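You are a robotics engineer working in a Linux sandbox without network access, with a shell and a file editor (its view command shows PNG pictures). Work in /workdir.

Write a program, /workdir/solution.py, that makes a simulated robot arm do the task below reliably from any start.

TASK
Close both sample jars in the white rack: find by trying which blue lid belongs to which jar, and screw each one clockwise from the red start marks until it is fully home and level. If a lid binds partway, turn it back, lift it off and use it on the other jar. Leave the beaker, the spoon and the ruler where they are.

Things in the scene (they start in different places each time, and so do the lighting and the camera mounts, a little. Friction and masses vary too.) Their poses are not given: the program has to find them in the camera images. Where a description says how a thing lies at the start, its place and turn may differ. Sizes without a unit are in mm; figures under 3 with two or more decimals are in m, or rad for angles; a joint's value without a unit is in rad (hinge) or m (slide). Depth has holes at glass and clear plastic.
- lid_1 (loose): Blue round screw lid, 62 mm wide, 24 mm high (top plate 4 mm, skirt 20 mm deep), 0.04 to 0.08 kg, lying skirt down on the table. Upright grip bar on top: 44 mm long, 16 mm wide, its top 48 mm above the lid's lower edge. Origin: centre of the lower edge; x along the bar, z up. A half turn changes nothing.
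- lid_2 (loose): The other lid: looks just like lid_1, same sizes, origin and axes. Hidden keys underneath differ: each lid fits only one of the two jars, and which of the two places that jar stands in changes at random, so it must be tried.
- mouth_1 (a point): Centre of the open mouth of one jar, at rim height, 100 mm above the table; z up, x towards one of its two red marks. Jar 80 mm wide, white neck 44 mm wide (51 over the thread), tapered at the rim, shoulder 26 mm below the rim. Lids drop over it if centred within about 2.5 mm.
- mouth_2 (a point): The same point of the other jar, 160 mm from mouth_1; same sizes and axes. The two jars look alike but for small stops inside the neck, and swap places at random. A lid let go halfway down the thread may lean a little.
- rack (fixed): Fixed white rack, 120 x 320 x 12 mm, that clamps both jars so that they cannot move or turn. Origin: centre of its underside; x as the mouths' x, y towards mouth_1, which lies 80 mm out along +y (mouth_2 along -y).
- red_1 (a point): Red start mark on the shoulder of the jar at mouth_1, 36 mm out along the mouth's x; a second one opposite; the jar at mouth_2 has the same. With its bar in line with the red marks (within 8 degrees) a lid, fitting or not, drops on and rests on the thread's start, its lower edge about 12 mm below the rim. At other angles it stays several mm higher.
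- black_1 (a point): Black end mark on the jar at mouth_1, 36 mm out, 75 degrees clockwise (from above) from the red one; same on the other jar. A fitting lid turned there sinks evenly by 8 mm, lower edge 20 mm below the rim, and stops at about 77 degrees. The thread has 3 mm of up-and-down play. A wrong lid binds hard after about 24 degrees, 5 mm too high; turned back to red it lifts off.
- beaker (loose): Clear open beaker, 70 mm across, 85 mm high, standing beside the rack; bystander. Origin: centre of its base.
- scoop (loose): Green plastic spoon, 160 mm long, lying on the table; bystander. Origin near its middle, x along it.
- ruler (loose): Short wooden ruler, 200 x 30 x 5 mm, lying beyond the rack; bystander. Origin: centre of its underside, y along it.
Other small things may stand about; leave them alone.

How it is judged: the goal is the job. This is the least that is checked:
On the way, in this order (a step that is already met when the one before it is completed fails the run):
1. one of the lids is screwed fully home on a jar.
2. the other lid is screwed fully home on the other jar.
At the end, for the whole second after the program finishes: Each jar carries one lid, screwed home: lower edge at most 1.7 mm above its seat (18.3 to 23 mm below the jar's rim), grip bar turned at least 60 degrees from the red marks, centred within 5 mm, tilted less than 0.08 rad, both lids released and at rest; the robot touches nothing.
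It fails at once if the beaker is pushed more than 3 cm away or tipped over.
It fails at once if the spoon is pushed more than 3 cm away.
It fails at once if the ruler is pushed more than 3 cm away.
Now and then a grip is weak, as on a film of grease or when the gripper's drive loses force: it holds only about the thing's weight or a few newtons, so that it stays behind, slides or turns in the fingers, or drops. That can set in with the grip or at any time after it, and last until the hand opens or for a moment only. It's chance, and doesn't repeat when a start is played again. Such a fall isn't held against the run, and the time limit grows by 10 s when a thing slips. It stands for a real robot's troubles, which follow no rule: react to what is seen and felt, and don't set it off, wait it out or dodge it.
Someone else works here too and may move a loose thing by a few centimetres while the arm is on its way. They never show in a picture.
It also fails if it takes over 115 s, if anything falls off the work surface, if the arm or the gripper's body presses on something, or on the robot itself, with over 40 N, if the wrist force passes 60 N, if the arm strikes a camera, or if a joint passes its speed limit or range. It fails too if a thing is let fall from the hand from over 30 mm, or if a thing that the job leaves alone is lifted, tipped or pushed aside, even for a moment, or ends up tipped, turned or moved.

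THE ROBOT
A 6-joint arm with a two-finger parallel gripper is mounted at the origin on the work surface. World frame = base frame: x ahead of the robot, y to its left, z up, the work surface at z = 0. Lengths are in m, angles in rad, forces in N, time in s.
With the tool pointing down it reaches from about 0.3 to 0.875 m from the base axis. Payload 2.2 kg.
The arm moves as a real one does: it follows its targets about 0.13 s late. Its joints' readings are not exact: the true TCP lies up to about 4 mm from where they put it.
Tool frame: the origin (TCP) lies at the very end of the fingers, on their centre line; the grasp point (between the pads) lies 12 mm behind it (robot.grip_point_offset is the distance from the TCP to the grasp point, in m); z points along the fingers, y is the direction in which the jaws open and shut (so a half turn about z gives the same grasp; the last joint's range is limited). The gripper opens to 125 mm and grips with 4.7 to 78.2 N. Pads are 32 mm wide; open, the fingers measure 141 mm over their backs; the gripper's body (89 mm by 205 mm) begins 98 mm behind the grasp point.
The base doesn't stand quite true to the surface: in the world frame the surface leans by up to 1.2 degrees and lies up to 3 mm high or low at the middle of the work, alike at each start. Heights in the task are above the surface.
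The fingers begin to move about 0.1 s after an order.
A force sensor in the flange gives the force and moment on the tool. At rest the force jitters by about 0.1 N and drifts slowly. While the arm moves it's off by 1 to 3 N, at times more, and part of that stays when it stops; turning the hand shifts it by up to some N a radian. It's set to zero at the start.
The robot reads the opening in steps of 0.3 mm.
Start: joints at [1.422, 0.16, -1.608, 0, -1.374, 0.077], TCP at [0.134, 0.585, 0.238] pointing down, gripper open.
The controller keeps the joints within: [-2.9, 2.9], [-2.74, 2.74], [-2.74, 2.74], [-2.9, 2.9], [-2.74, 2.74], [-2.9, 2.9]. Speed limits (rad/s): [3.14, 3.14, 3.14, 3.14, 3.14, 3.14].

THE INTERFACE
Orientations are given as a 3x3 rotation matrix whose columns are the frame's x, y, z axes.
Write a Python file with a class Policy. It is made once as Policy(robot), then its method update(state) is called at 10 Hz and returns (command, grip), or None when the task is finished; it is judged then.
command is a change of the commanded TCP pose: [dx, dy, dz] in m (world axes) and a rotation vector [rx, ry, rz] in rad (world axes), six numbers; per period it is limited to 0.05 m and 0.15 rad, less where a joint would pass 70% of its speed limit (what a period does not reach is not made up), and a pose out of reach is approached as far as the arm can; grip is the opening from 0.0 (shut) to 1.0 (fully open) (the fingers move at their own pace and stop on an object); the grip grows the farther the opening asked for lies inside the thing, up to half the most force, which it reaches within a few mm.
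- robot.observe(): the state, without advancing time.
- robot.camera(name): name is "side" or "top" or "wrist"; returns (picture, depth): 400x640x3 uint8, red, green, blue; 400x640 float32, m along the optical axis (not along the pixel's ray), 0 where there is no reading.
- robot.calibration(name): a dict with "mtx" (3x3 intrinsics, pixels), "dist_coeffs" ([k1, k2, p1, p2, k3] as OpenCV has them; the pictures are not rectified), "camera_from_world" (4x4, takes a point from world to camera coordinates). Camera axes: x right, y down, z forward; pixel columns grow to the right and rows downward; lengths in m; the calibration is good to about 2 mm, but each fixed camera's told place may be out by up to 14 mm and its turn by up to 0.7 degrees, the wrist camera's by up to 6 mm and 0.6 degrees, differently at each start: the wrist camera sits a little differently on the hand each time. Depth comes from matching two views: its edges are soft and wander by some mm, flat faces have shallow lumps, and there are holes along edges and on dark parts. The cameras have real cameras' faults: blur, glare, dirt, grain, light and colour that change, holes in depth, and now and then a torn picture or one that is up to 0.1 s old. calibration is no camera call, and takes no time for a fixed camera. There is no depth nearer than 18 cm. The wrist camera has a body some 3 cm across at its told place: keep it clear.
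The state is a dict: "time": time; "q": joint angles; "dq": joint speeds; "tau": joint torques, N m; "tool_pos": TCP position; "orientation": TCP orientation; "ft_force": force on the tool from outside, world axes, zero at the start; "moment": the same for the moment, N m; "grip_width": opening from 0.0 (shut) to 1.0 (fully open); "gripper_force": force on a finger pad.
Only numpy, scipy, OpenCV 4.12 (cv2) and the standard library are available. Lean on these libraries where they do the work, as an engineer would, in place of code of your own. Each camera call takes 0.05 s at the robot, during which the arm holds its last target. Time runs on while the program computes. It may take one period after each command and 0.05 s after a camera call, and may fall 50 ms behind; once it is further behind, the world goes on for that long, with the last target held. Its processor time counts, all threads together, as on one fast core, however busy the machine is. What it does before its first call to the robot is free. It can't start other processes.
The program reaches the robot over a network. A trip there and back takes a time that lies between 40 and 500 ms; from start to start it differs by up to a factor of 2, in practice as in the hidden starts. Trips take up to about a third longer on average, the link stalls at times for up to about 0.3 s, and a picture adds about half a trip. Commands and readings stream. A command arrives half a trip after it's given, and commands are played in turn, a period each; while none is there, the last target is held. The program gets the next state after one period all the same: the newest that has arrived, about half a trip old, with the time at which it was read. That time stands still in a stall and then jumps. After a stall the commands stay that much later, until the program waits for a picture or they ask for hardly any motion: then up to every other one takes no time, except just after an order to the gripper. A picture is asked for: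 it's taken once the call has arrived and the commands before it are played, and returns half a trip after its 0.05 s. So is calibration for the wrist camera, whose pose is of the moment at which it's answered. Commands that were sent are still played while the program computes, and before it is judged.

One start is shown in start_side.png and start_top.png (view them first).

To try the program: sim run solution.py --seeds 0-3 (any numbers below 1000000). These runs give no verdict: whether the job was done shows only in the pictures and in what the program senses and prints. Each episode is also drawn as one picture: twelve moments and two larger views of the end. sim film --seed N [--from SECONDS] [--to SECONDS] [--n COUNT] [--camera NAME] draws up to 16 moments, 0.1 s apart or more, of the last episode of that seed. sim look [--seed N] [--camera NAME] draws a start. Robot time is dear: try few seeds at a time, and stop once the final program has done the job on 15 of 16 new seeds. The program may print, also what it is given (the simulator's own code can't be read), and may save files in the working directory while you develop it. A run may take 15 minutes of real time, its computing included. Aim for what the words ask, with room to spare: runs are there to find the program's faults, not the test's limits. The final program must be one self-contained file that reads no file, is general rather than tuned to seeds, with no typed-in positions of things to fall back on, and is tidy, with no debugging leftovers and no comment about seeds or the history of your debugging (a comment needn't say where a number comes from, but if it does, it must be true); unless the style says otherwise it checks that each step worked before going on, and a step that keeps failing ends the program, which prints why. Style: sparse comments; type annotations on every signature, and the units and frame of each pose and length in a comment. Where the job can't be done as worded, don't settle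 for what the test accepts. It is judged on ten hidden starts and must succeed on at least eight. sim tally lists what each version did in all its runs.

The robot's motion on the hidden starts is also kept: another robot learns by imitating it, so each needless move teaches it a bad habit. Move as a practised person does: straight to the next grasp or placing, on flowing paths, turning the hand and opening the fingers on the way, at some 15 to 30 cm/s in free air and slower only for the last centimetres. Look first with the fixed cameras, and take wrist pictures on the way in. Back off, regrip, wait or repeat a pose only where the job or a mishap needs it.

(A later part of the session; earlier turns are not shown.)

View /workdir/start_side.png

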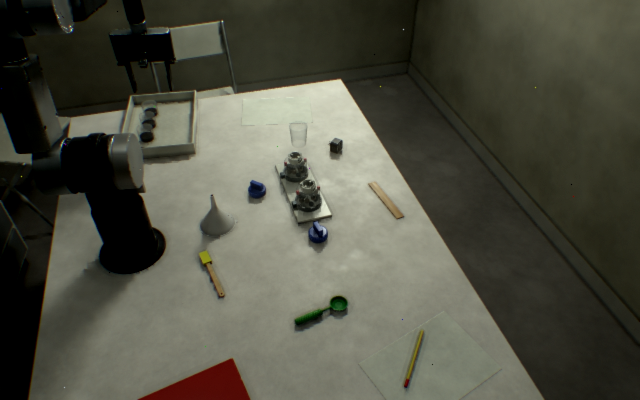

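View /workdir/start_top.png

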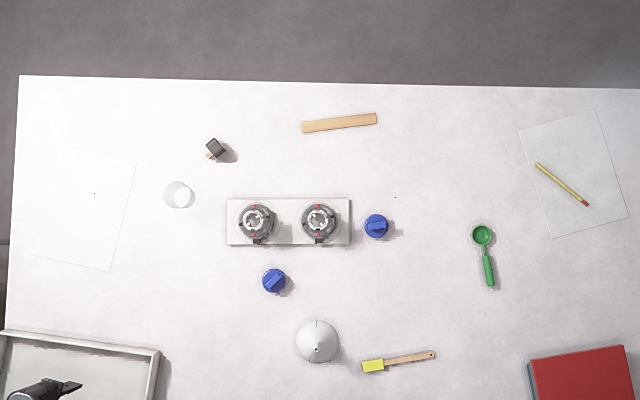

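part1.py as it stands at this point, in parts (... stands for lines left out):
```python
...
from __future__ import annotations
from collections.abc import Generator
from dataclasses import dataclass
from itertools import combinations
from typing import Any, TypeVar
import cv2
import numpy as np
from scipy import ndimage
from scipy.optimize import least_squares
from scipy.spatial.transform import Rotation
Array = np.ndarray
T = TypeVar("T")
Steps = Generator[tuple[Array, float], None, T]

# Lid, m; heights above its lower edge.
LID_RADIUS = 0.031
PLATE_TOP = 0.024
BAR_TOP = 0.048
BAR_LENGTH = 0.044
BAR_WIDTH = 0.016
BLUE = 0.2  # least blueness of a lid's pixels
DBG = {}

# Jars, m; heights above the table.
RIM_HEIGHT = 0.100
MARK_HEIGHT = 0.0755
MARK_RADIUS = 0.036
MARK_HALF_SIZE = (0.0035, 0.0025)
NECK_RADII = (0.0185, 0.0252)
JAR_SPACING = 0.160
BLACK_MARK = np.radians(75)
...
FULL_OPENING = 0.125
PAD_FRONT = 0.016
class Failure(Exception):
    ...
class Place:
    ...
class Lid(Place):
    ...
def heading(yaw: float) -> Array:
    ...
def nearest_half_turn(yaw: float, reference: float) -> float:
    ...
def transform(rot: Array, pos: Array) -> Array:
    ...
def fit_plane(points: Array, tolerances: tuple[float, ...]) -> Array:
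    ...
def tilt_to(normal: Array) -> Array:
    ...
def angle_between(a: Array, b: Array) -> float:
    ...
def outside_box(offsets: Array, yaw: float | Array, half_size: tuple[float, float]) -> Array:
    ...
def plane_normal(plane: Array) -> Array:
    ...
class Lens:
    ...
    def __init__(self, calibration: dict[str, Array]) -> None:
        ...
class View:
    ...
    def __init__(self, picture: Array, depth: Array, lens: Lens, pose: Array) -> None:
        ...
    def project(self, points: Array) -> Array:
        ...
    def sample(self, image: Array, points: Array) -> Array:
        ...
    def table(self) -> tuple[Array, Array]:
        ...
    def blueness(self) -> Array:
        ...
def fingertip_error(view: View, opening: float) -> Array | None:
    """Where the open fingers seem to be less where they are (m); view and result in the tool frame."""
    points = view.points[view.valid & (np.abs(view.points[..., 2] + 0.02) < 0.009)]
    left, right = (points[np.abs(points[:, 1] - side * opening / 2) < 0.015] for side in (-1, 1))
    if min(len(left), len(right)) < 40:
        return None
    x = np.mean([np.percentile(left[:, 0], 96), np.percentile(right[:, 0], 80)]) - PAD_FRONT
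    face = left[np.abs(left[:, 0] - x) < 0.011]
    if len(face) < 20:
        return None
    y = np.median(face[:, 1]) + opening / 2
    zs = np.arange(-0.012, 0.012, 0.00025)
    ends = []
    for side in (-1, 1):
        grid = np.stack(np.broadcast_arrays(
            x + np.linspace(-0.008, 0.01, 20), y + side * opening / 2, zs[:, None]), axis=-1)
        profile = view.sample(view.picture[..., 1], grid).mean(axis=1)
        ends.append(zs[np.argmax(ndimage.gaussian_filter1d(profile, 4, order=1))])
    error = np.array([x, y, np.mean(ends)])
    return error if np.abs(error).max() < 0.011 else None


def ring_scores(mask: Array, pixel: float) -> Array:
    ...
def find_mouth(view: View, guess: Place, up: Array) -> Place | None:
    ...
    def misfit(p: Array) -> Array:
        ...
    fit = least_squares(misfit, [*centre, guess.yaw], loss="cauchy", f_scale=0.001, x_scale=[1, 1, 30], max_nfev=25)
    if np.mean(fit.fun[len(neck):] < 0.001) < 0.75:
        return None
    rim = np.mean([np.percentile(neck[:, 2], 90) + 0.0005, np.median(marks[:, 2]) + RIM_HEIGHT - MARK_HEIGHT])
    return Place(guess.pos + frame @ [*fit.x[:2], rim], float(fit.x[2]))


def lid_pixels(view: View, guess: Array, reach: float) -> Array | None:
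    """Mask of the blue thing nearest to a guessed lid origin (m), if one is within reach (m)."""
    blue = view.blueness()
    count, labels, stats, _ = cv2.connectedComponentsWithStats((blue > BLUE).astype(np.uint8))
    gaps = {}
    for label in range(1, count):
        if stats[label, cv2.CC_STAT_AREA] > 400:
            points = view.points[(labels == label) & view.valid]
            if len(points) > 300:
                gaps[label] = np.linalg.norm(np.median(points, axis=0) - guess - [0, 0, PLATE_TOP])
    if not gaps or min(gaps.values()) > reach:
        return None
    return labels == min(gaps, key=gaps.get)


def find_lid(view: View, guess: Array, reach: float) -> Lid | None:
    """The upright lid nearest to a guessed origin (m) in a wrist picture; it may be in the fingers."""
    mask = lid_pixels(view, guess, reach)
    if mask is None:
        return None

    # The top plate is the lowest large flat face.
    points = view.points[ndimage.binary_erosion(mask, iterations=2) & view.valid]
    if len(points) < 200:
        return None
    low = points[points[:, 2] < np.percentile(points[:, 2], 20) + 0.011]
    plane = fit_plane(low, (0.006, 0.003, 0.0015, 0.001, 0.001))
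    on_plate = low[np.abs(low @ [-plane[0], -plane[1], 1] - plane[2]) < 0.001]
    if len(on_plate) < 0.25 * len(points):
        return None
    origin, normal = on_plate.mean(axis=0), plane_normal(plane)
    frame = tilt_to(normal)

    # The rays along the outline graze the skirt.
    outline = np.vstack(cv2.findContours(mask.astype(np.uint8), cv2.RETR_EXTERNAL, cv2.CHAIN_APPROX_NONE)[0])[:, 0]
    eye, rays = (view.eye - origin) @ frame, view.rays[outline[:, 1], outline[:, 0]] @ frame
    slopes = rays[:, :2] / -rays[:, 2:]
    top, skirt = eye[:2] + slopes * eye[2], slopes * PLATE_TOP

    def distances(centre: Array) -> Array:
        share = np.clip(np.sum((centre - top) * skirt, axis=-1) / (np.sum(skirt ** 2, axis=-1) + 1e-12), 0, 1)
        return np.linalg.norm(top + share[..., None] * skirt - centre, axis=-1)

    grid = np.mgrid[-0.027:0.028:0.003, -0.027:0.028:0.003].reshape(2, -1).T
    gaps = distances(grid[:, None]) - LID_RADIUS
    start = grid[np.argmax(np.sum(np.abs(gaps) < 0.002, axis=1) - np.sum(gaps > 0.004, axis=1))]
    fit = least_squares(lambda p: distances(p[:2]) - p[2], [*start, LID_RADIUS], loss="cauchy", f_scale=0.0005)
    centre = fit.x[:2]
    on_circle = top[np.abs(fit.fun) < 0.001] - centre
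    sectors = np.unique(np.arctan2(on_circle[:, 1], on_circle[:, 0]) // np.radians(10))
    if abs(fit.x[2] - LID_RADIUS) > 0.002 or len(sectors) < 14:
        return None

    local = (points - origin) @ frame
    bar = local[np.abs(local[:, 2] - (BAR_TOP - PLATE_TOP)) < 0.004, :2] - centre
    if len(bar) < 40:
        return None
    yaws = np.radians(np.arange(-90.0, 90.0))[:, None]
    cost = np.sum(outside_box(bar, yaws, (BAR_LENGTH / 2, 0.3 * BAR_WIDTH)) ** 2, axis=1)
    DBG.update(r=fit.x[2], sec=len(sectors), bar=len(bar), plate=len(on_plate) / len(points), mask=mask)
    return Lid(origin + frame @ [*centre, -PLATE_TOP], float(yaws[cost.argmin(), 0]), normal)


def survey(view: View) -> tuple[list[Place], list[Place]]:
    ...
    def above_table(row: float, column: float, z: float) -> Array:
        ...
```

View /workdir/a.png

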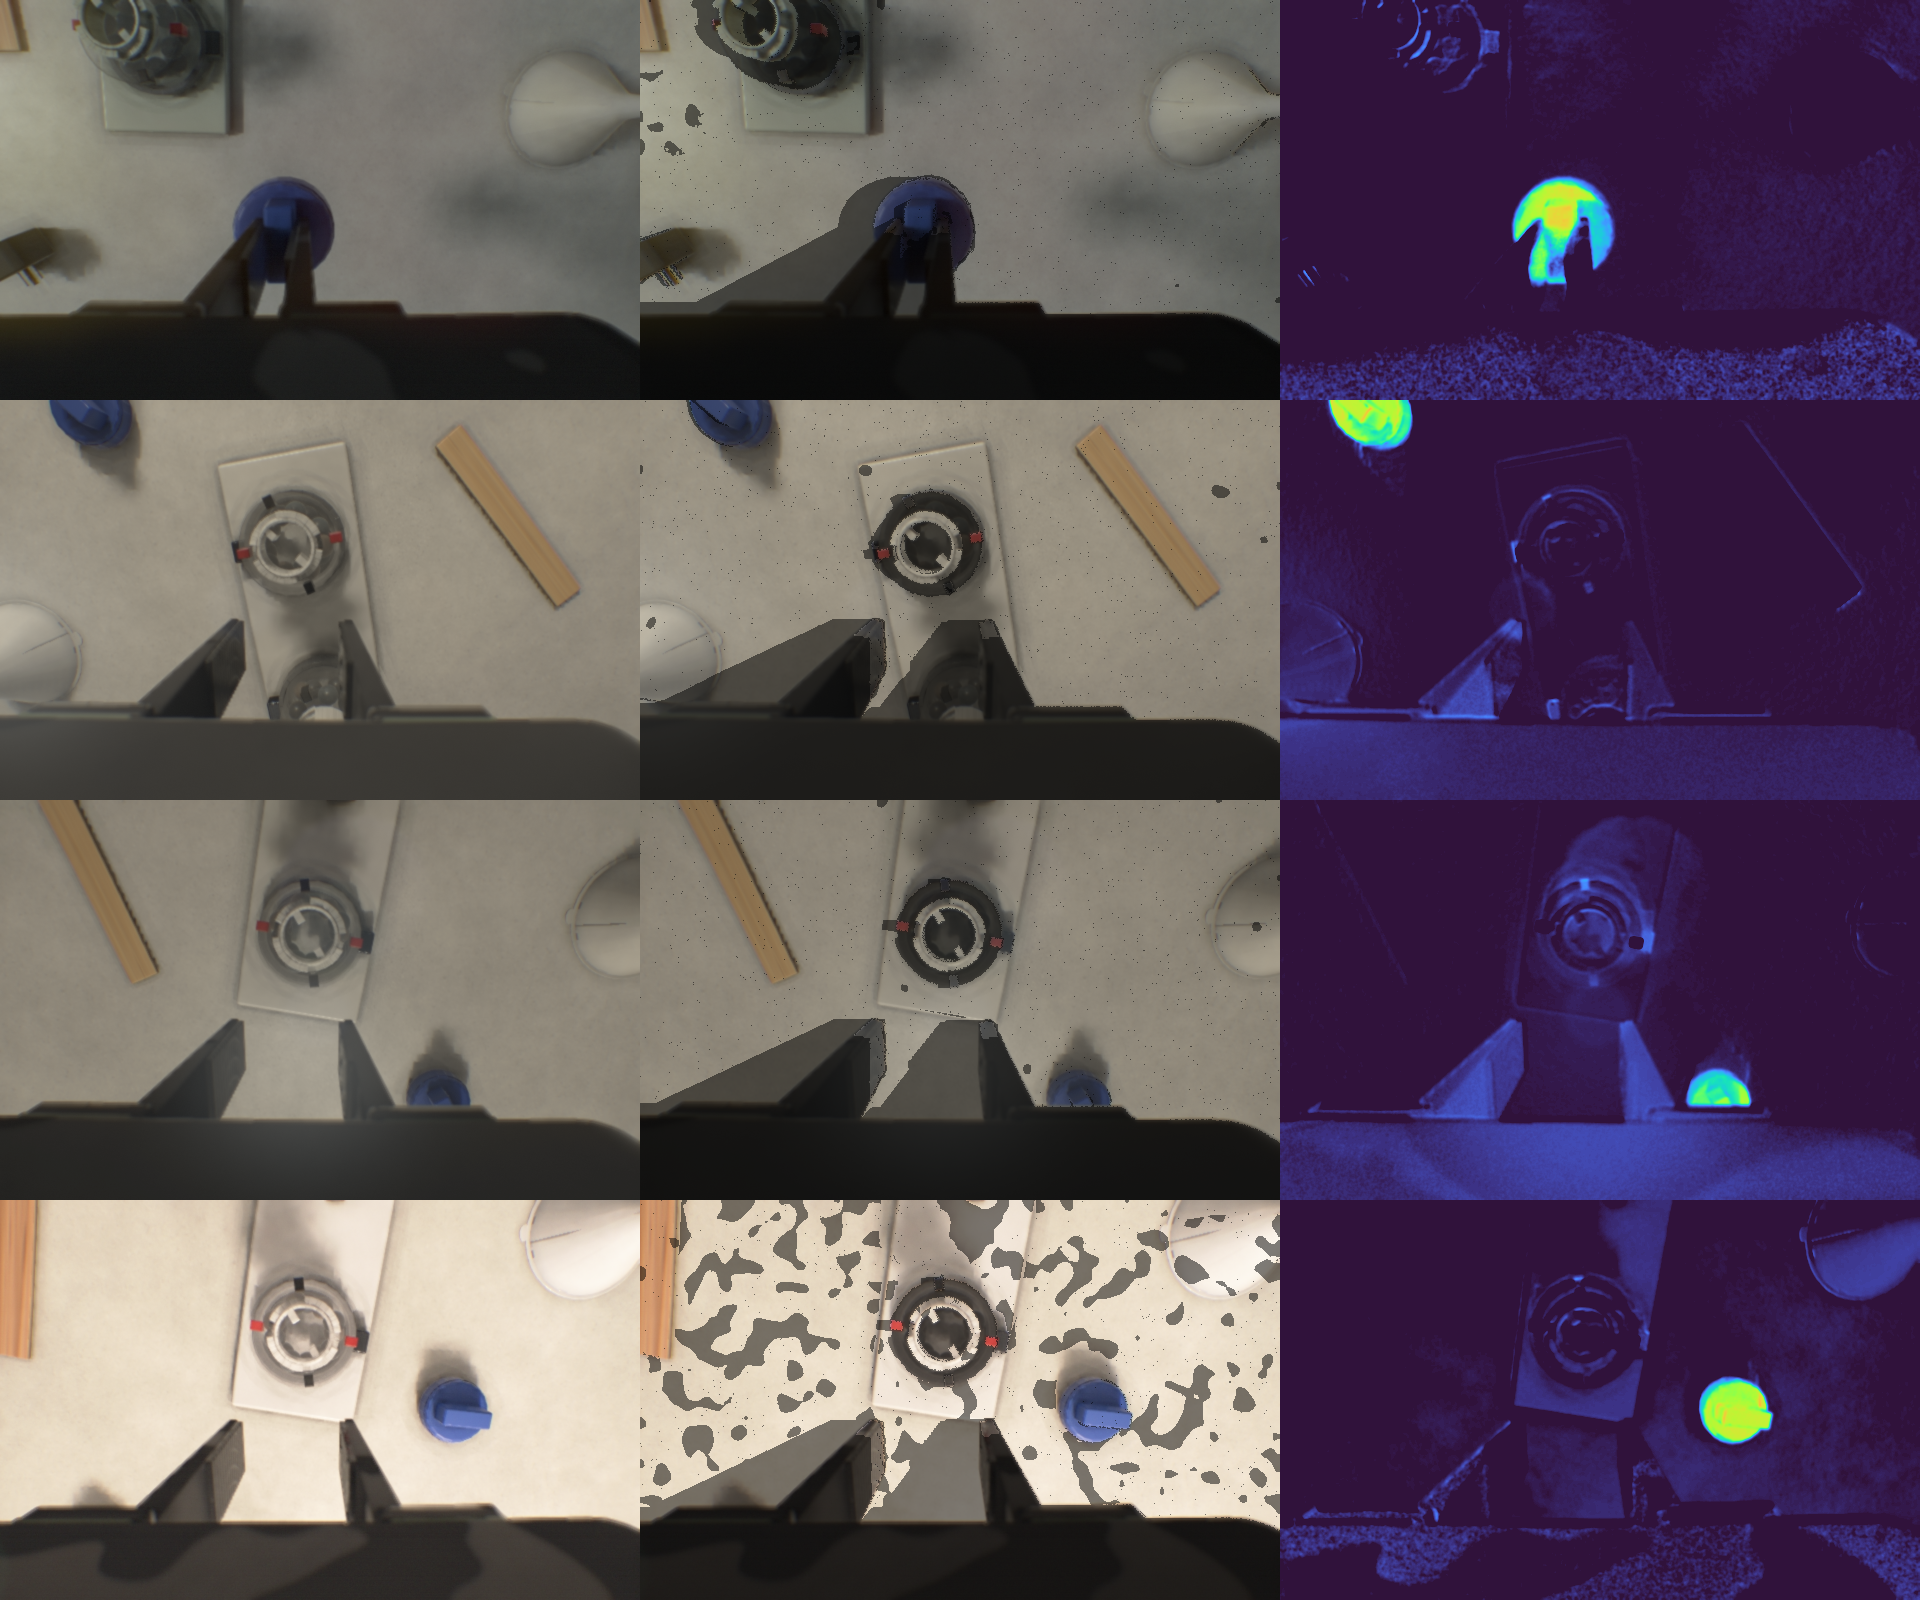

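```bash
cd /workdir; python3 - <<'E'
s=open('part1.py').read()
a=s.index("def lid_pixels");b=s.index("def find_lid")
s=s[:a]+'''def lid_pixels(view: View, guess: Array, reach: float) -> Array | None:
    """Mask of the blue thing within reach (m) of a guessed lid origin (m)."""
    blue = view.blueness()
    offset = view.points - np.float32(guess + [0, 0, PLATE_TOP])
    near = (np.hypot(offset[..., 0], offset[..., 1]) < reach + LID_RADIUS) & (np.abs(offset[..., 2]) < 0.04)
    core = near & view.valid & (blue > BLUE)
    if core.sum() < 300:
        return None
    level = max(0.4 * np.median(blue[core]), BLUE)
    labels = cv2.connectedComponents(((blue > level) & (near | ~view.valid)).astype(np.uint8))[1]
    return labels == 1 + np.bincount(labels[core], minlength=2)[1:].argmax()


'''+s[b:]
s=s.replace("BLUE = 0.2 ","BLUE = 0.12 ").replace("BLUE / 2","BLUE").replace("abs(fit.x[2] - LID_RADIUS) > 0.002 or","not 0.027 < fit.x[2] < 0.033 or").replace("96), np.percentile(right[:, 0], 80)","92), np.percentile(right[:, 0], 60)").replace("len(on_plate) < 0.25","len(on_plate) < 0.15")
s=s.replace("gaps = distances(grid[:, None]) - LID_RADIUS","gaps = distances(grid[:, None]) - (LID_RADIUS - 0.001)")
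open('part1.py','w').write(s)
E
python3 t1.py | grep -E "lid|resid|lift|jar"
cat > ex3.py <<'E'

def hand_rot(up, yaw): return tilt_to(up) @ Rotation.from_euler('z',yaw).as_matrix() @ np.diag([1.,-1,-1])
class Policy:
    def __init__(s,r): s.r=r;s.g=None;s.grip=1.;s.log=False
    def update(s,st):
        s.st=st
        if s.g is None: s.p=st['tool_pos'].copy();s.R=st['orientation'].copy();s.g=s.run()
        if s.log:
            yaw=lambda R:np.degrees(s.m.yaw-np.arctan2(R[1,0],R[0,0]))
            f=lambda p,R:(p+R@s.hold-s.m.pos)*1000
            print(f"{st['time']:.2f} c {f(s.p,s.R).round(1)} {yaw(s.R):.1f} m {f(st['tool_pos'],st['orientation']).round(1)} {yaw(st['orientation']):.1f} F {(st['ft_force']-s.f0).round(1)} M {(st['moment']-s.m0).round(2)} w {st['grip_width']*125:.1f} {st['gripper_force']:.0f}")
        return next(s.g,None)
    def cmd(s,p,R):
        d=np.r_[p-s.p,Rotation.from_matrix(R@s.R.T).as_rotvec()];s.p=p;s.R=R;return d,s.grip
    def move(s,p,y,v=.25):
        p=np.array(p);p0=s.p;R0=s.R;rv=Rotation.from_matrix(hand_rot(s.up,y)@R0.T).as_rotvec()
        n=int(max(np.linalg.norm(p-p0)/v*15,np.linalg.norm(rv)*15,4))+1
        for i in range(1,n+1):
            t=i/n;t=t*t*(3-2*t);yield s.cmd(p0+t*(p-p0),Rotation.from_rotvec(rv*t).as_matrix()@R0)
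    def wait(s,n):
        for i in range(n): yield s.cmd(s.p,s.R)
    def pic(s):
        yield from s.wait(2)
        im,dp=s.r.camera('wrist');s.st=st=s.r.observe()
        return View(im,dp,s.L,transform(st['orientation'],st['tool_pos'])@s.H)
    def lid(s,z,deg):
        R=hand_rot(s.up,s.m.yaw-np.radians(deg));return s.cmd(s.m.pos+s.up*z-R@s.hold,R)
    def run(s):
        np.set_printoptions(suppress=True,precision=4)
        c=s.r.calibration('top');v=View(*s.r.camera('top'),Lens(c),np.linalg.inv(c['camera_from_world']));J,Ls=survey(v)
        c=s.r.calibration('wrist');s.L=Lens(c);s.H=np.linalg.inv(c['camera_from_world']@transform(s.st['orientation'],s.st['tool_pos']))
        s.H[:3,3]-=fingertip_error(View(*s.r.camera('wrist'),s.L,s.H),.125)
        s.up=plane_normal(v.table()[0]);l=max(Ls,key=lambda l:l.pos[1]);j=max(J,key=lambda l:l.pos[1])
        y=nearest_half_turn(l.yaw,.5);s.grip=.45
        yield from s.move(l.pos-heading(y)*.03+[0,0,.105],y)
        v=yield from s.pic();l=find_lid(v,l.pos,.07);print(l);y=nearest_half_turn(l.yaw,y)
        s.up=(s.up+plane_normal(v.table()[0]));s.up/=np.linalg.norm(s.up)
        yield from s.move(l.pos+s.up*.06,y);yield from s.move(l.pos+s.up*.029,y,.1)
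        s.grip=.08;yield from s.wait(6)
        yield from s.move(s.p+[0,0,.12],y)
        yield from s.move(j.pos-heading(j.yaw)*.075+[0,0,.045],j.yaw)
        v=yield from s.pic();s.m=find_mouth(v,j,s.up);l=find_lid(v,s.p-[0,0,.029],.02)
        s.hold=(l.pos-s.st['tool_pos'])@s.st['orientation'];print(s.m,s.hold,l.normal)
        yield from s.move(s.m.pos+s.up*.006-hand_rot(s.up,s.m.yaw)@s.hold,s.m.yaw)
        s.f0=s.st['ft_force'];s.m0=s.st['moment'];s.log=True
        yield from s.wait(3)
        s.f0=s.st['ft_force'];s.m0=s.st['moment']
        for z in np.arange(6,-10.1,-1): yield s.lid(z/1000,0)
        for z in np.arange(-10,-15,-.5):
            yield s.lid(z/1000,0)
            if (s.st['ft_force']-s.f0)[2]>12: break
        yield from s.wait(4)
        for d in np.arange(0,90,2):
            yield s.lid(-.011-.008*min(d,77)/75,d)
            if abs((s.st['moment']-s.m0)[2])>.6: break
        yield from s.wait(4)
        s.grip=.3
        yield from s.wait(6)
E
cat part1.py ex3.py > dev.py; sim run dev.py --seeds 0-1
```

```text
        lid [402.97 196.29   0.49] -10 [-0.21 -0.23 57.  ] [0.029, 32.0, 871.0, 0.4114] 0.024
        lid [403.86 197.65  -0.01] -7 [-1.2  -1.73 56.96] [0.028, 26.0, 239.0, 0.2272] 0.02
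        lid [ 476.89 -210.71   -3.35] 70 [-1.08  0.08 56.99] [0.0286, 28.0, 479.0, 0.3543] 0.022
        lid [403.51 198.5    0.52] -8 [ 0.36 -0.71 56.99] [0.0283, 29.0, 166.0, 0.3352] 0.016
        lid [406.18 197.02  -2.05] -11 [-1.4  -0.39 56.98] [0.0289, 30.0, 790.0, 0.4061] 0.018
  residual handeye [-0.41 -0.92]
        lid [ 498.8  -130.69   -1.24] -87 [-0.57  0.51 56.99] [0.0287, 30.0, 726.0, 0.2958] 0.018
        lid [ 498.33 -130.74   -1.28] -89 [-0.59  1.17 56.98] [0.0288, 31.0, 453.0, 0.2945] 0.017
  residual handeye [0.13 0.  ]
        lid [ 390.79 -203.01   -1.2 ] -24 [ 1.5   2.67 56.92] [0.0292, 27.0, 638.0, 0.2629] 0.019
        lid [ 391.23 -202.34   -1.06] -25 [ 2.28  3.42 56.85] [0.0285, 31.0, 440.0, 0.2719] 0.016
  residual handeye [-0.55 -0.66]
        lid [504.65 183.27   2.01] -70 [-0.33 -0.01 57.  ] [0.029, 28.0, 1008.0, 0.3449] 0.02
        lid [ 535.7  -165.12    2.35] 54 [-0.07  0.36 57.  ] [0.0281, 23.0, 299.0, 0.3341] 0.017
        lid [ 534.23 -165.3     2.41] 51 [ 0.1   0.65 57.  ] [0.0287, 27.0, 448.0, 0.3348] 0.017
        lid [506.43 185.23   2.4 ] -70 [-0.67 -1.   56.99] [0.0288, 34.0, 719.0, 0.3816] 0.018
  residual handeye [-0.49 -0.8 ]
        lid [460.46 217.3   -0.11] -57 [-1.26 -0.85 56.98] [0.0281, 21.0, 465.0, 0.344] 0.017
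        lid [ 359.89 -271.22    0.14] 32 [ 0.01  1.39 56.98] [0.0283, 28.0, 461.0, 0.3054] 0.019
        lid [459.55 218.86   1.68] -64 [-0.4  -1.35 56.98] [0.0288, 18.0, 91.0, 0.3912] 0.015
  residual handeye [-0.24  0.33]
        lid [487.76 -16.37  -4.07] -44 [-0.72  0.37 56.99] [0.0288, 30.0, 1020.0, 0.3099] 0.019
  residual handeye [ 0.33 -0.25]
lid (array([-10.63,  -2.08, 108.81]), array([ 475.5 , -218.67,    1.96]), 71, array([-0.75,  0.4 , 56.99]), [0.0297, 36.0, 1009.0, 0.4409])
lid (array([-10.3 ,   6.73, 109.08]), array([399.88, 198.81,   1.77]), -13, array([-0.49, -0.68, 56.99]), [0.0291, 34.0, 743.0, 0.5377])
lid2 None
lift (array([-12.28,  -0.24,  29.54]), array([397.23, 200.94, 130.24]), -20, array([-0.68, -0.06, 57.  ]), [0.0311, 24.0, 486.0, 0.4484])
jar (array([-10.42,   0.3 ,  29.59]), array([478.2 , 130.72, 120.18]), -12, array([-0.64, -0.46, 56.99]), [0.0298, 25.0, 484.0, 0.4377])
jar (array([-10.48,   0.57,  29.75]), array([440.33, -24.98, 120.84]), -12, array([-0.7 , -0.38, 56.99]), [0.0297, 25.0, 481.0, 0.4444])
jar (array([-10.65,   0.13,  29.65]), array([458.98, -29.51, 120.26]), -14, array([-0.38, -0.57, 57.  ]), [0.0299, 24.0, 480.0, 0.439])
jar (array([-10.49,   0.44,  29.64]), array([498.1 , -39.5 , 120.15]), -12, array([-0.77, -0.48, 56.99]), [0.0297, 24.0, 472.0, 0.4456])
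lid (array([-10.76,  21.15, 108.26]), array([ 528.83, -167.51,    2.66]), 50, array([-0.5 ,  0.6 , 56.99]), [0.0296, 33.0, 375.0, 0.5411])
lid (array([ 18.48,  -4.87, 107.99]), array([506.92, 189.91,   2.86]), -70, array([-1.13, -0.31, 56.99]), [0.0294, 36.0, 1123.0, 0.5178])
lid2 None
lift (array([ 1.9 , -5.44, 28.48]), array([512.11, 188.74, 131.22]), -78, array([-0.52, -0.62, 56.99]), [0.0291, 28.0, 944.0, 0.4997])
jar (array([ 2.35, -4.09, 28.83]), array([586.93,  92.77, 120.94]), 14, array([ 0.87, -1.03, 56.98]), [0.0297, 27.0, 985.0, 0.486])
jar (array([ 2.24, -4.23, 28.96]), array([621.45, -59.41, 121.28]), 14, array([ 0.62, -0.82, 56.99]), [0.0297, 27.0, 988.0, 0.4911])
jar (array([ 2.  , -4.26, 28.89]), array([640.56, -55.23, 121.08]), 14, array([ 0.8 , -0.86, 56.99]), [0.0297, 27.0, 1010.0, 0.4735])
jar (array([ 2.03, -4.29, 28.9 ]), array([679.42, -46.34, 120.83]), 14, array([ 0.73, -0.86, 56.99]), [0.0297, 27.0, 991.0, 0.4836])
seed 0: ran (16.36 s, 0.09 s of it while the program computed)
  peaks (forces smoothed over 0.04 s; joint_speed as a share of its limit): {'wrist_N': 9.83, 'joint_speed': 0.45}
  printed:
    Lid(pos=array([ 0.4052,  0.1988, -0.0004]), yaw=-0.17453292519943295, normal=array([-0.0207, -0.0128,  0.9997]))
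    Place(pos=array([0.5413, 0.1128, 0.1018]), yaw=-0.23771012336619138) [-0.0021 -0.001   0.0295] [-0.0099 -0.0111  0.9999]
    8.53 c [-0.1 -0.1  6. ] 0.0 m [-28.6   9.7   9.6] 0.0 F [ 1.2  2.3 -0.7] M [ 0.07 -0.06  0.02] w 15.8 39
    8.62 c [-0.1 -0.1  6. ] 0.0 m [-13.6   4.8   7.5] 0.1 F [ 1.4  0.  -0.6] M [ 0.07 -0.1   0.01] w 15.8 39
    8.73 c [-0.1 -0.1  6. ] 0.0 m [-1.4  0.1  5.2] 0.1 F [ 3.2  1.2 -0.5] M [ 0.04 -0.21  0.  ] w 15.8 39
    8.83 c [-0.1 -0.1  6. ] 0.0 m [ 0.4 -0.2  5.2] 0.0 F [-2.7  0.1 -0.1] M [0.02 0.2  0.01] w 15.8 39
    8.93 c [-0.1 -0.   5. ] 0.0 m [0.7 0.  5.6] -0.0 F [-2.8 -0.   0.1] M [0.03 0.17 0.01] w 15.8 39
    9.03 c [-0.1 -0.   4. ] 0.0 m [0.7 0.1 5.8] -0.0 F [-2.9 -0.6  0.4] M [0.02 0.22 0.01] w 15.8 39
    9.10 c [-0. -0.  3.] 0.0 m [ 0.9 -0.   6. ] -0.0 F [-3.2 -0.5  0.2] M [-0.02  0.22 -0.  ] w 15.8 39
    9.22 c [-0. -0.  2.] 0.0 m [0.7 0.  5.9] -0.0 F [-3.3 -0.7  0.2] M [-0.    0.23  0.01] w 15.8 39
    9.30 c [-0. -0.  1.] 0.0 m [0.9 0.1 6. ] -0.0 F [-3.  -0.4  0.8] M [0.02 0.24 0.01] w 15.8 39
    9.43 c [ 0.  0. -0.] 0.0 m [1.7 0.3 5. ] -0.0 F [-3.  -0.3  0.2] M [-0.    0.23  0.01] w 15.8 39
    9.53 c [ 0.  0. -1.] 0.0 m [1.9 0.4 3.9] -0.0 F [-2.  -0.3  0.1] M [ 0.01  0.19 -0.  ] w 15.8 39
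    9.61 c [ 0.  0. -2.] 0.0 m [1.4 0.2 2.5] -0.0 F [-2.4 -0.6  0.7] M [ 0.01  0.22 -0.  ] w 15.8 39
    9.73 c [ 0.  0. -3.] 0.0 m [1.  0.1 0.7] -0.0 F [-2.3 -0.6  0.3] M [ 0.   0.2 -0. ] w 15.8 39
    9.83 c [ 0.1  0.  -4. ] 0.0 m [ 0.9  0.  -0.4] -0.0 F [-2.1 -0.5  1. ] M [ 0.02  0.18 -0.  ] w 15.8 39
    9.90 c [ 0.1  0.  -5. ] 0.0 m [ 0.9  0.1 -1.1] -0.0 F [-2.6 -0.2  1.1] M [0.02 0.19 0.  ] w 15.8 39
    10.03 c [ 0.1  0.1 -6. ] 0.0 m [ 0.9  0.1 -2.4] -0.0 F [-3.  -0.2  0.1] M [0.   0.22 0.02] w 15.8 39
    10.12 c [ 0.1  0.1 -7. ] 0.0 m [ 0.9  0.1 -3.5] -0.0 F [-2.   0.7  0.8] M [0.04 0.18 0.  ] w 15.8 39
    10.22 c [ 0.1  0.1 -8. ] 0.0 m [ 0.9  0.1 -4.4] -0.0 F [-2.4 -0.3  0.5] M [ 0.02  0.2  -0.01] w 15.8 39
    10.32 c [ 0.1  0.1 -9. ] 0.0 m [ 0.9  0.1 -5.5] -0.0 F [-2.2 -0.2  1.1] M [0.01 0.19 0.  ] w 15.8 39
    10.43 c [  0.1   0.1 -10. ] 0.0 m [ 0.9  0.1 -6.6] -0.0 F [-2.1 -0.2  0.4] M [0.01 0.19 0.01] w 15.8 39
    10.52 c [  0.1   0.1 -10. ] 0.0 m [ 0.9  0.1 -7.4] -0.0 F [-2.5  0.4  0.4] M [0.03 0.21 0.01] w 15.8 39
    10.60 c [  0.1   0.1 -10.5] 0.0 m [ 0.9  0.1 -8.2] -0.0 F [-2.2  0.   1.2] M [0.04 0.27 0.01] w 15.8 39
    10.73 c [  0.2   0.1 -11. ] 0.0 m [ 0.7  0.1 -9.7] -0.0 F [-2.7 -0.1  0.7] M [0.05 0.3  0.01] w 15.8 39
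    10.82 c [  0.2   0.1 -11.5] 0.0 m [  0.7   0.  -10. ] -0.0 F [-3.   0.1  1.1] M [0.05 0.34 0.01] w 15.8 39
    10.93 c [  0.2   0.1 -12. ] 0.0 m [  0.7   0.1 -10.2] -0.0 F [-3.2  0.1  0.7] M [0.08 0.43 0.01] w 15.8 39
    11.01 c [  0.2   0.1 -12.5] 0.0 m [  0.7   0.1 -10.6] -0.0 F [-3.1  0.2  0.5] M [0.09 0.44 0.  ] w 15.8 39
    11.13 c [  0.2   0.1 -13. ] 0.0 m [  0.8   0.1 -11.3] -0.0 F [-3.5 -0.4  0.5] M [ 0.08  0.49 -0.  ] w 15.8 39
    11.22 c [  0.2   0.1 -13.5] 0.0 m [  0.8   0.2 -11.7] -0.0 F [-3.6 -0.   0.5] M [0.07 0.52 0.01] w 15.8 39
    11.33 c [  0.2   0.1 -14. ] 0.0 m [  0.8   0.2 -12.2] -0.0 F [-4.3 -0.1  0.3] M [0.09 0.56 0.01] w 15.8 39
    11.43 c [  0.2   0.1 -14.5] 0.0 m [  0.8   0.2 -12.5] -0.0 F [-4.6  0.1  2.1] M [0.1  0.71 0.01] w 15.8 39
    11.50 c [  0.2   0.1 -14.5] 0.0 m [  0.8   0.2 -12.6] -0.0 F [-5.3  0.3  3.6] M [0.12 0.88 0.01] w 15.8 39
    11.59 c [  0.2   0.1 -14.5] 0.0 m [  0.8   0.2 -12.7] -0.0 F [-6.   0.4  6.7] M [0.11 1.13 0.01] w 15.8 39
    11.72 c [  0.2   0.1 -14.5] 0.0 m [  0.8   0.2 -12.9] -0.0 F [-6.7  0.3  9.5] M [0.14 1.37 0.  ] w 15.8 39
    11.80 c [  0.2   0.1 -14.5] 0.0 m [  0.9   0.2 -12.9] -0.0 F [-6.5  0.3 10. ] M [0.13 1.42 0.01] w 15.8 39
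    11.92 c [  0.2   0.1 -11. ] 0.0 m [  0.9   0.2 -12.9] -0.0 F [-6.7  0.1  9.9] M [ 0.13  1.44 -0.  ] w 15.8 39
    12.03 c [  0.2   0.1 -11.2] 2.0 m [  0.9   0.2 -12.9] -0.0 F [-6.6  0.1  9.9] M [0.13 1.44 0.01] w 15.8 39
    12.12 c [  0.2   0.1 -11.4] 4.0 m [  0.9   0.2 -12.9] -0.0 F [-6.6  0.1 10. ] M [ 0.12  1.44 -0.  ] w 15.8 39
    12.19 c [  0.2   0.1 -11.6] 6.0 m [  0.8   0.2 -12.9] -0.0 F [-6.4  0.2  9.1] M [0.12 1.4  0.  ] w 15.8 39
    12.33 c [  0.2   0.1 -11.9] 8.0 m [  0.8   0.1 -12.7] 1.3 F [-4.2  0.3  4. ] M [0.04 0.7  0.04] w 15.8 39
    12.43 c [  0.2   0.1 -12.1] 10.0 m [  0.8   0.2 -12.7] 3.0 F [-3.8  0.   1.5] M [0.07 0.58 0.02] w 15.8 39
    12.53 c [  0.2   0.1 -12.3] 12.0 m [  0.7   0.3 -12.8] 4.9 F [-4.  -0.1  1.7] M [0.04 0.6  0.01] w 15.8 39
    12.62 c [  0.2   0.1 -12.5] 14.0 m [  0.7   0.3 -12.9] 6.7 F [-4.1 -0.6  1.6] M [0.03 0.61 0.01] w 15.8 39
    12.73 c [  0.2   0.1 -12.7] 16.0 m [  0.8   0.4 -12.9] 9.0 F [-4.3 -0.8  0.7] M [0.04 0.57 0.01] w 15.8 39
    12.82 c [  0.2   0.1 -12.9] 18.0 m [  0.8   0.4 -13. ] 10.7 F [-3.7 -1.   0.3] M [ 0.04  0.54 -0.  ] w 15.8 39
    12.93 c [  0.2   0.1 -13.1] 20.0 m [  1.    0.5 -12.9] 13.0 F [-4.  -1.5  0.6] M [ 0.03  0.52 -0.01] w 15.8 39
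    13.03 c [  0.2   0.1 -13.3] 22.0 m [  1.2   0.5 -12.9] 14.9 F [-3.7 -2.1  0.5] M [ 0.03  0.44 -0.01] w 15.8 39
    13.10 c [  0.2   0.1 -13.6] 24.0 m [  1.3   0.6 -12.8] 16.4 F [-3.3 -1.   0.1] M [ 0.02  0.37 -0.01] w 15.8 39
    13.22 c [  0.2   0.1 -13.8] 26.0 m [  1.3   0.3 -13. ] 18.8 F [-3.8 -3.6  0.7] M [-0.32  0.39 -0.  ] w 15.8 39
    13.33 c [  0.2   0.1 -14. ] 28.0 m [  0.9   0.1 -13.2] 21.0 F [-5.1 -3.7  1. ] M [-0.51  0.51  0.01] w 15.8 39
    13.43 c [  0.2   0.1 -14.2] 30.0 m [  0.7  -0.1 -13.4] 22.8 F [-4.8 -3.5  1.1] M [-0.61  0.59  0.02] w 15.8 39
    13.50 c [  0.2   0.1 -14.4] 32.0 m [  0.5  -0.3 -13.6] 24.3 F [-5.  -4.1  1.3] M [-0.64  0.65  0.01] w 15.8 39
    13.62 c [  0.2   0.1 -14.6] 34.0 m [  0.3  -0.5 -13.8] 26.7 F [-5.1 -5.7  1.3] M [-0.71  0.72  0.19] w 15.8 39
    13.72 c [  0.2   0.1 -14.8] 36.0 m [  0.3  -0.4 -13.8] 28.5 F [-5.6 -4.7  2.4] M [-0.63  0.84  0.57] w 15.8 39
    13.82 c [  0.2   0.1 -15.1] 38.0 m [  0.4  -0.4 -13.7] 30.2 F [-6.5 -4.7  3.5] M [-0.56  0.94  1.03] w 16.1 39
    13.93 c [  0.2   0.1 -15.1] 38.0 m [  0.4  -0.4 -13.8] 32.0 F [-7.3 -4.9  4.5] M [-0.52  1.06  1.48] w 16.1 40
    14.03 c [  0.2   0.1 -15.1] 38.0 m [  0.6  -0.5 -13.7] 33.9 F [-6.9 -4.2  5.2] M [-0.48  1.06  1.61] w 16.6 41
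    14.13 c [  0.2   0.1 -15.1] 38.0 m [  0.9  -0.7 -13.7] 35.8 F [-7.1 -4.9  5.7] M [-0.51  1.09  1.66] w 17.5 42
    14.22 c [  0.2   0.1 -15.1] 38.0 m [  0.9  -0.6 -13.7] 36.6 F [-7.8 -5.5  7.4] M [-0.58  1.23  1.85] w 17.8 43
    14.30 c [  0.2   0.1 -15.1] 38.0 m [  0.9  -0.6 -13.7] 36.8 F [-7.8 -5.4  7.5] M [-0.65  1.21  1.86] w 17.8 43
    14.40 c [  0.2   0.1 -15.1] 38.0 m [  0.9  -0.6 -13.8] 36.9 F [-7.6 -5.8  7.4] M [-0.66  1.2   1.88] w 17.8 43
    14.53 c [  0.2   0.1 -15.1] 38.0 m [  0.9  -0.6 -13.8] 36.9 F [-7.5 -5.8  7.7] M [-0.65  1.21  1.87] w 17.8 43
    14.62 c [  0.2   0.1 -15.1] 38.0 m [  2.7   0.5 -14.3] 38.2 F [-3.5 -5.3  0.8] M [-0.25  0.18 -0.01] w 27.1 0
    14.71 c [  0.2   0.1 -15.1] 38.0 m [  2.3   0.8 -14.7] 38.2 F [-4.8 -3.5  0.6] M [-0.1   0.31 -0.02] w 35.8 0
    14.83 c [  0.2   0.1 -15.1] 38.0 m [  2.2   0.6 -14.9] 38.1 F [-4.6 -3.7  0.7] M [-0.1   0.26 -0.03] w 37.5 0
seed 1: ran (21.06 s, 0.08 s of it while the program computed)
  peaks (forces smoothed over 0.04 s; joint_speed as a share of its limit): {'wrist_N': 2.45, 'joint_speed': 0.35}
  printed:
    Lid(pos=array([0.5061, 0.186 , 0.003 ]), yaw=-1.2217304763960306, normal=array([-0.0168, -0.0051,  0.9998]))
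    Place(pos=array([0.6589, 0.0848, 0.1053]), yaw=0.22676638012294353) [ 0.0004 -0.0008  0.0296] [-0.0095 -0.0136  0.9999]
    10.72 c [-0.1 -0.1  6. ] 0.0 m [-25.1   0.8   6.9] 0.4 F [-0.3 -1.1  1.3] M [-0.02 -0.16 -0.02] w 16.1 9
    10.82 c [-0.1 -0.1  6. ] 0.0 m [-7.2 -0.1  5. ] 0.2 F [1.  0.5 0.8] M [-0.03 -0.28 -0.01] w 16.1 9
    10.93 c [-0.1 -0.1  6. ] 0.0 m [ 0.3 -0.6  4. ] 0.1 F [ 0.4 -0.9 -0.1] M [-0.03 -0.2  -0.02] w 16.1 9
    11.03 c [-0.1 -0.1  6. ] 0.0 m [ 0.4 -0.2  4.9] 0.0 F [-1.3  0.7  0.8] M [0.03 0.18 0.01] w 16.1 9
    11.13 c [-0.1 -0.   5. ] 0.0 m [ 0.4 -0.4  5.2] 0.0 F [-1.2  0.1  0.1] M [-0.01  0.19  0.  ] w 16.1 9
    11.21 c [-0.1 -0.   4. ] 0.0 m [ 0.4 -0.3  5.5] -0.0 F [-1.2 -0.1  0.6] M [ 0.03  0.16 -0.  ] w 16.1 9
    11.32 c [-0. -0.  3.] 0.0 m [ 0.5 -0.4  5.9] -0.0 F [-1.  -0.3  0.6] M [-0.01  0.17 -0.  ] w 16.1 9
    11.42 c [-0. -0.  2.] 0.0 m [ 0.3 -0.2  5.7] -0.0 F [-1.  -0.   0.3] M [0.01 0.17 0.  ] w 16.1 9
    11.53 c [-0. -0.  1.] 0.0 m [ 0.9 -0.2  5.8] -0.0 F [-0.8 -0.4  0.6] M [-0.    0.18 -0.01] w 16.1 9
    11.62 c [ 0.  0. -0.] 0.0 m [1.7 0.  5. ] -0.0 F [-1.1 -0.1  0.3] M [ 0.01  0.17 -0.  ] w 16.1 9
    11.71 c [ 0.  0. -1.] 0.0 m [ 1.9 -0.   4. ] -0.0 F [-1.  -0.4  0.5] M [ 0.    0.15 -0.01] w 16.1 9
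    11.82 c [ 0.  0. -2.] 0.0 m [ 1.3 -0.1  2.1] -0.0 F [-1.4 -0.2  0.8] M [ 0.    0.17 -0.  ] w 16.1 9
    11.91 c [ 0.  0. -3.] 0.0 m [ 1.1 -0.2  1.2] -0.0 F [-0.9 -0.   1. ] M [ 0.01  0.16 -0.  ] w 16.1 9
    12.03 c [ 0.1  0.  -4. ] 0.0 m [ 1.1 -0.2 -0. ] -0.0 F [-0.5 -0.4  1.1] M [-0.    0.15 -0.01] w 16.1 9
    12.12 c [ 0.1  0.  -5. ] 0.0 m [ 1.  -0.1 -1.2] -0.0 F [-0.6 -0.1  1. ] M [ 0.01  0.16 -0.  ] w 16.1 9
    12.22 c [ 0.1  0.1 -6. ] 0.0 m [ 1.  -0.2 -2.1] -0.0 F [-0.6  0.4  1.2] M [0.   0.16 0.01] w 16.1 9
    12.32 c [ 0.1  0.1 -7. ] 0.0 m [ 1.  -0.2 -3.3] -0.0 F [-0.8 -0.   1.4] M [ 0.    0.14 -0.01] w 16.1 9
    12.43 c [ 0.1  0.1 -8. ] 0.0 m [ 1.  -0.2 -4.3] -0.0 F [-1.4 -0.4  2. ] M [-0.    0.14 -0.01] w 16.1 9
    12.51 c [ 0.1  0.1 -9. ] 0.0 m [ 1.  -0.2 -5.2] -0.0 F [-1.2  0.4  2.3] M [-0.    0.14  0.01] w 16.1 9
    12.63 c [  0.1   0.1 -10. ] 0.0 m [ 1.   0.2 -6.3] -0.0 F [-1.3  0.8  2.2] M [0.01 0.14 0.01] w 16.1 9
    12.73 c [  0.1   0.1 -10. ] 0.0 m [ 1.   0.1 -7.4] -0.0 F [-1.4  0.4  2. ] M [0.01 0.14 0.01] w 16.1 9
    12.81 c [  0.1   0.1 -10.5] 0.0 m [ 1.   0.2 -8.1] -0.0 F [-1.5  0.6  1.2] M [0.01 0.15 0.  ] w 16.1 9
    12.93 c [  0.1   0.1 -11. ] 0.0 m [ 1.   0.2 -9.3] -0.0 F [-0.7  0.2  1.1] M [ 0.01  0.16 -0.  ] w 16.1 9
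    13.01 c [  0.2   0.1 -11.5] 0.0 m [ 0.8  0.2 -9.9] -0.0 F [-0.9 -0.5  1.2] M [-0.    0.16 -0.  ] w 16.1 9
    13.13 c [  0.2   0.1 -12. ] 0.0 m [  1.1   0.2 -10. ] -0.0 F [-0.9 -0.3  1.7] M [ 0.    0.15 -0.01] w 16.1 9
    13.20 c [  0.2   0.1 -12.5] 0.0 m [  1.2   0.2 -10.2] -0.0 F [-1.4 -0.2  1.6] M [ 0.01  0.16 -0.  ] w 16.1 9
    13.33 c [  0.2   0.1 -13. ] 0.0 m [  1.    0.2 -11.1] -0.0 F [-0.7  0.4  1.4] M [0.01 0.14 0.01] w 16.1 9
    13.43 c [  0.2   0.1 -13.5] 0.0 m [  1.    0.2 -11.6] -0.0 F [-0.7  0.4  1.6] M [-0.    0.14 -0.  ] w 16.1 9
    13.53 c [  0.2   0.1 -14. ] 0.0 m [  1.1   0.2 -12.1] -0.0 F [-0.6  0.4  1.8] M [0.01 0.14 0.  ] w 16.1 9
    13.61 c [  0.2   0.1 -14.5] 0.0 m [  1.2   0.2 -12.3] -0.0 F [-0.6  0.3  2.3] M [0.03 0.18 0.  ] w 16.1 9
    13.72 c [  0.2   0.1 -14.5] 0.0 m [  1.4   0.2 -12.5] -0.0 F [-1.4  0.4  2.6] M [0.05 0.18 0.  ] w 16.1 9
    13.83 c [  0.2   0.1 -14.5] 0.0 m [  1.4   0.3 -13.3] -0.0 F [-0.4  0.6  2.2] M [0.05 0.16 0.01] w 16.1 9
    13.93 c [  0.2   0.1 -14.5] 0.0 m [  1.3   0.2 -13.9] -0.0 F [-1.1  0.9  2. ] M [0.06 0.16 0.01] w 16.1 9
    14.02 c [  0.2   0.1 -14.5] 0.0 m [  1.1   0.2 -14.2] -0.0 F [-0.8  0.6  2.1] M [0.06 0.13 0.01] w 16.1 9
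    14.13 c [  0.1   0.1 -11. ] 0.0 m [  1.2   0.2 -14.2] -0.0 F [-1.1  0.8  2.3] M [0.06 0.14 0.01] w 16.1 9
    14.22 c [  0.2   0.1 -11.2] 2.0 m [  1.2   0.2 -14.2] -0.0 F [-0.8  0.8  2.3] M [0.06 0.13 0.02] w 16.1 9
    14.33 c [  0.2   0.1 -11.4] 4.0 m [  1.1   0.2 -14.2] -0.0 F [-0.8  0.4  2.4] M [0.06 0.14 0.  ] w 16.1 9
    14.43 c [  0.2   0.1 -11.6] 6.0 m [  0.9   0.1 -14.2] 0.0 F [0.3 0.7 0.7] M [0.05 0.04 0.01] w 16.1 9
    14.53 c [  0.2   0.1 -11.9] 8.0 m [ -0.3  -0.1 -13.5] 1.3 F [-0.8  0.7  0.7] M [0.01 0.14 0.02] w 16.1 9
    14.60 c [  0.2   0.1 -12.1] 10.0 m [ -0.3  -0.1 -13.1] 2.5 F [-0.6  0.9  0.6] M [0.02 0.17 0.01] w 16.1 9
    14.73 c [  0.2   0.1 -12.3] 12.0 m [ -0.1  -0.1 -13.1] 5.1 F [-1.2  0.4  1.1] M [0.03 0.11 0.01] w 16.1 9
    14.83 c [  0.2   0.1 -12.5] 14.0 m [ -0.   -0.1 -13. ] 7.1 F [-1.   1.1  0.9] M [0.03 0.13 0.  ] w 16.1 9
    14.88 c [  0.2   0.1 -12.7] 16.0 m [  0.   -0.1 -13. ] 8.1 F [-1.2  0.9  1. ] M [0.03 0.11 0.  ] w 16.1 9
    15.03 c [  0.2   0.1 -12.9] 18.0 m [  0.   -0.1 -13. ] 10.9 F [-1.3 -0.2  0.7] M [ 0.02  0.13 -0.02] w 16.1 9
    15.12 c [  0.2   0.1 -13.1] 20.0 m [  0.   -0.2 -13. ] 12.7 F [-2.3  0.1  1.2] M [ 0.    0.11 -0.03] w 16.1 9
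    15.23 c [  0.2   0.1 -13.3] 22.0 m [  0.   -0.2 -13. ] 15.1 F [-2.   1.3  0.1] M [0.01 0.15 0.  ] w 16.1 9
    15.32 c [  0.2   0.1 -13.6] 24.0 m [  0.   -0.2 -13. ] 16.9 F [-1.7  0.7  0.3] M [ 0.01  0.15 -0.02] w 16.1 9
    15.41 c [  0.2   0.1 -13.8] 26.0 m [  0.1  -0.2 -13. ] 18.6 F [-1.7  1.3  0.7] M [ 0.03  0.15 -0.01] w 16.1 9
    15.53 c [  0.2   0.1 -14. ] 28.0 m [  0.1  -0.2 -13. ] 21.1 F [-2.3  1.6  0.2] M [ 0.04  0.16 -0.02] w 16.1 9
    15.63 c [  0.2   0.1 -14.2] 30.0 m [  0.1  -0.2 -13. ] 23.1 F [-2.6  0.8  0.1] M [ 0.02  0.16 -0.03] w 16.1 9
    15.72 c [  0.2   0.1 -14.4] 32.0 m [  0.2  -0.2 -13.3] 24.9 F [-2.6  1.7  0.3] M [ 0.05  0.14 -0.02] w 16.1 9
    15.83 c [  0.2   0.1 -14.6] 34.0 m [  0.3  -0.1 -13.4] 27.1 F [-2.7  1.5  0.4] M [ 0.02  0.13 -0.03] w 16.1 9
    15.91 c [  0.2   0.1 -14.8] 36.0 m [  0.4   0.  -13.5] 28.6 F [-2.7  2.5  0.2] M [ 0.05  0.13 -0.01] w 16.1 9
    16.03 c [  0.2   0.1 -15.1] 38.0 m [  0.5   0.  -13.7] 31.1 F [-3.7  1.4  0.8] M [ 0.03  0.11 -0.04] w 16.1 9
    16.13 c [  0.2   0.1 -15.3] 40.0 m [  0.5   0.1 -13.9] 33.1 F [-2.9  1.6  0.1] M [ 0.03  0.14 -0.03] w 16.1 9
    16.21 c [  0.2   0.1 -15.5] 42.0 m [  0.5   0.1 -14. ] 34.6 F [-2.9  1.9  0.7] M [ 0.02  0.13 -0.03] w 16.1 9
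    16.33 c [  0.2   0.1 -15.7] 44.0 m [  0.6   0.  -14.2] 37.1 F [-2.6  2.   0.7] M [ 0.02  0.16 -0.03] w 16.1 9
    16.43 c [  0.2   0.1 -15.9] 46.0 m [  0.6   0.  -14.4] 38.9 F [-2.5  1.6  0.8] M [ 0.01  0.16 -0.04] w 16.1 9
    16.53 c [  0.2   0.2 -16.1] 48.0 m [  0.7  -0.  -14.5] 41.1 F [-3.3  3.1  0.6] M [ 0.    0.16 -0.04] w 16.1 9
    16.62 c [  0.2   0.2 -16.3] 50.0 m [  0.7   0.  -14.7] 42.7 F [-3.   3.2  1. ] M [ 0.01  0.18 -0.04] w 16.1 9
    16.73 c [  0.2   0.2 -16.5] 52.0 m [  0.8  -0.  -14.8] 45.1 F [-3.2  2.8  0.9] M [-0.    0.17 -0.05] w 16.1 9
    16.83 c [  0.2   0.2 -16.8] 54.0 m [  0.9  -0.  -15. ] 47.1 F [-3.4  3.3  0.3] M [ 0.    0.16 -0.04] w 16.1 9
    16.91 c [  0.2   0.2 -17. ] 56.0 m [  0.9  -0.  -15.1] 48.6 F [-3.   2.5  0.1] M [ 0.01  0.18 -0.04] w 16.1 9
    17.02 c [  0.2   0.2 -17.2] 58.0 m [  1.   -0.1 -15.3] 50.9 F [-3.3  2.8  1.1] M [-0.01  0.17 -0.06] w 16.1 9
    17.12 c [  0.2   0.2 -17.4] 60.0 m [  1.1  -0.  -15.4] 52.7 F [-3.3  3.5  0.5] M [ 0.01  0.17 -0.05] w 16.1 9
    17.23 c [  0.2   0.2 -17.6] 62.0 m [  1.2  -0.  -15.6] 55.1 F [-3.2  3.5  0.6] M [ 0.02  0.17 -0.05] w 16.1 9
    17.33 c [  0.2   0.2 -17.8] 64.0 m [  1.2  -0.  -15.8] 57.1 F [-3.5  3.4 -0.3] M [ 0.01  0.18 -0.06] w 16.1 9
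    17.43 c [  0.2   0.2 -18. ] 66.0 m [  1.2  -0.  -16. ] 59.1 F [-3.5  3.7  1. ] M [ 0.01  0.17 -0.07] w 16.1 9
    17.52 c [  0.2   0.2 -18.3] 68.0 m [  1.1  -0.1 -16.3] 60.7 F [-3.   3.6  0.8] M [ 0.01  0.16 -0.06] w 16.1 9
    17.62 c [  0.2   0.2 -18.5] 70.0 m [  1.2  -0.1 -16.4] 62.7 F [-3.7  4.5  0.7] M [ 0.03  0.17 -0.07] w 16.1 9
    17.73 c [  0.3   0.2 -18.7] 72.0 m [  1.2  -0.1 -16.7] 64.9 F [-2.9  5.5  1.1] M [ 0.03  0.16 -0.06] w 16.1 9
    17.83 c [  0.3   0.2 -18.9] 74.0 m [  1.2  -0.1 -16.9] 67.1 F [-3.1  5.2  1.4] M [ 0.02  0.13 -0.07] w 16.1 9
    17.92 c [  0.3   0.2 -19.1] 76.0 m [  1.2  -0.1 -17.1] 68.7 F [-3.   4.6  0.8] M [ 0.02  0.16 -0.08] w 16.1 9
    18.02 c [  0.3   0.2 -19.2] 78.0 m [  1.2  -0.2 -17.3] 70.7 F [-3.6  4.8  0.9] M [ 0.03  0.15 -0.09] w 16.1 9
    18.12 c [  0.3   0.2 -19.2] 80.0 m [  1.2  -0.2 -17.5] 72.7 F [-2.3  4.   1.3] M [ 0.02  0.15 -0.08] w 16.1 9
    18.18 c [  0.3   0.2 -19.2] 82.0 m [  1.3  -0.2 -17.7] 74.0 F [-2.8  4.7  1.2] M [ 0.02  0.12 -0.06] w 16.1 9
    18.32 c [  0.3   0.2 -19.2] 84.0 m [  1.1  -0.4 -17.9] 76.8 F [-3.6  4.5  1.7] M [-0.06  0.21  0.01] w 16.1 9
    18.43 c [  0.3   0.2 -19.2] 86.0 m [  1.1  -0.3 -17.9] 78.7 F [-3.8  5.3  1.5] M [-0.02  0.23  0.15] w 16.4 9
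    18.52 c [  0.3   0.2 -19.2] 88.0 m [  1.2  -0.3 -17.9] 80.7 F [-3.5  5.6  2.1] M [-0.01  0.23  0.18] w 17.2 9
    18.62 c [  0.3   0.2 -19.2] 88.0 m [  1.2  -0.4 -17.9] 82.7 F [-3.3  5.1  1.4] M [-0.01  0.21  0.19] w 18.3 9
    18.73 c [  0.3   0.2 -19.2] 88.0 m [  1.2  -0.4 -17.9] 84.8 F [-3.1  4.7  1.5] M [0.   0.21 0.19] w 19.5 9
    18.80 c [  0.3   0.2 -19.2] 88.0 m [  1.2  -0.5 -17.9] 86.2 F [-2.5  5.7  1.6] M [-0.    0.2   0.21] w 20.0 9
    18.93 c [  0.3   0.2 -19.2] 88.0 m [  1.2  -0.3 -18. ] 87.6 F [-3.1  4.8  3.2] M [-0.08  0.23  0.2 ] w 20.9 9
    19.02 c [  0.3   0.2 -19.2] 88.0 m [  1.2  -0.2 -18.2] 87.8 F [-3.4  4.8  3. ] M [-0.09  0.26  0.2 ] w 20.9 9
    19.12 c [  0.3   0.2 -19.2] 88.0 m [  1.2  -0.1 -18.4] 87.9 F [-3.5  4.5  2.5] M [-0.11  0.29  0.2 ] w 20.9 9
    19.23 c [  0.3   0.2 -19.2] 88.0 m [  1.2   0.  -18.6] 87.9 F [-3.   4.6  2.7] M [-0.1   0.27  0.2 ] w 20.9 9
    19.30 c [  0.3   0.2 -19.2] 88.0 m [  1.2   0.3 -18.9] 88.2 F [-2.4  5.6  1.1] M [ 0.04  0.16 -0.12] w 25.4 0
    19.42 c [  0.3   0.2 -19.2] 88.0 m [  1.    0.3 -19.2] 88.1 F [-2.1  5.6  1.1] M [ 0.01  0.16 -0.08] w 36.4 0
    19.53 c [  0.3   0.2 -19.2] 88.0 m [  1.    0.4 -19.2] 88.1 F [-2.1  5.3  1.3] M [ 0.01  0.16 -0.09] w 37.5 0
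seed 0 drawn, picture: /workdir/pics/film_16_0.png
seed 1 drawn, picture: /workdir/pics/film_16_1.png
2 run
```

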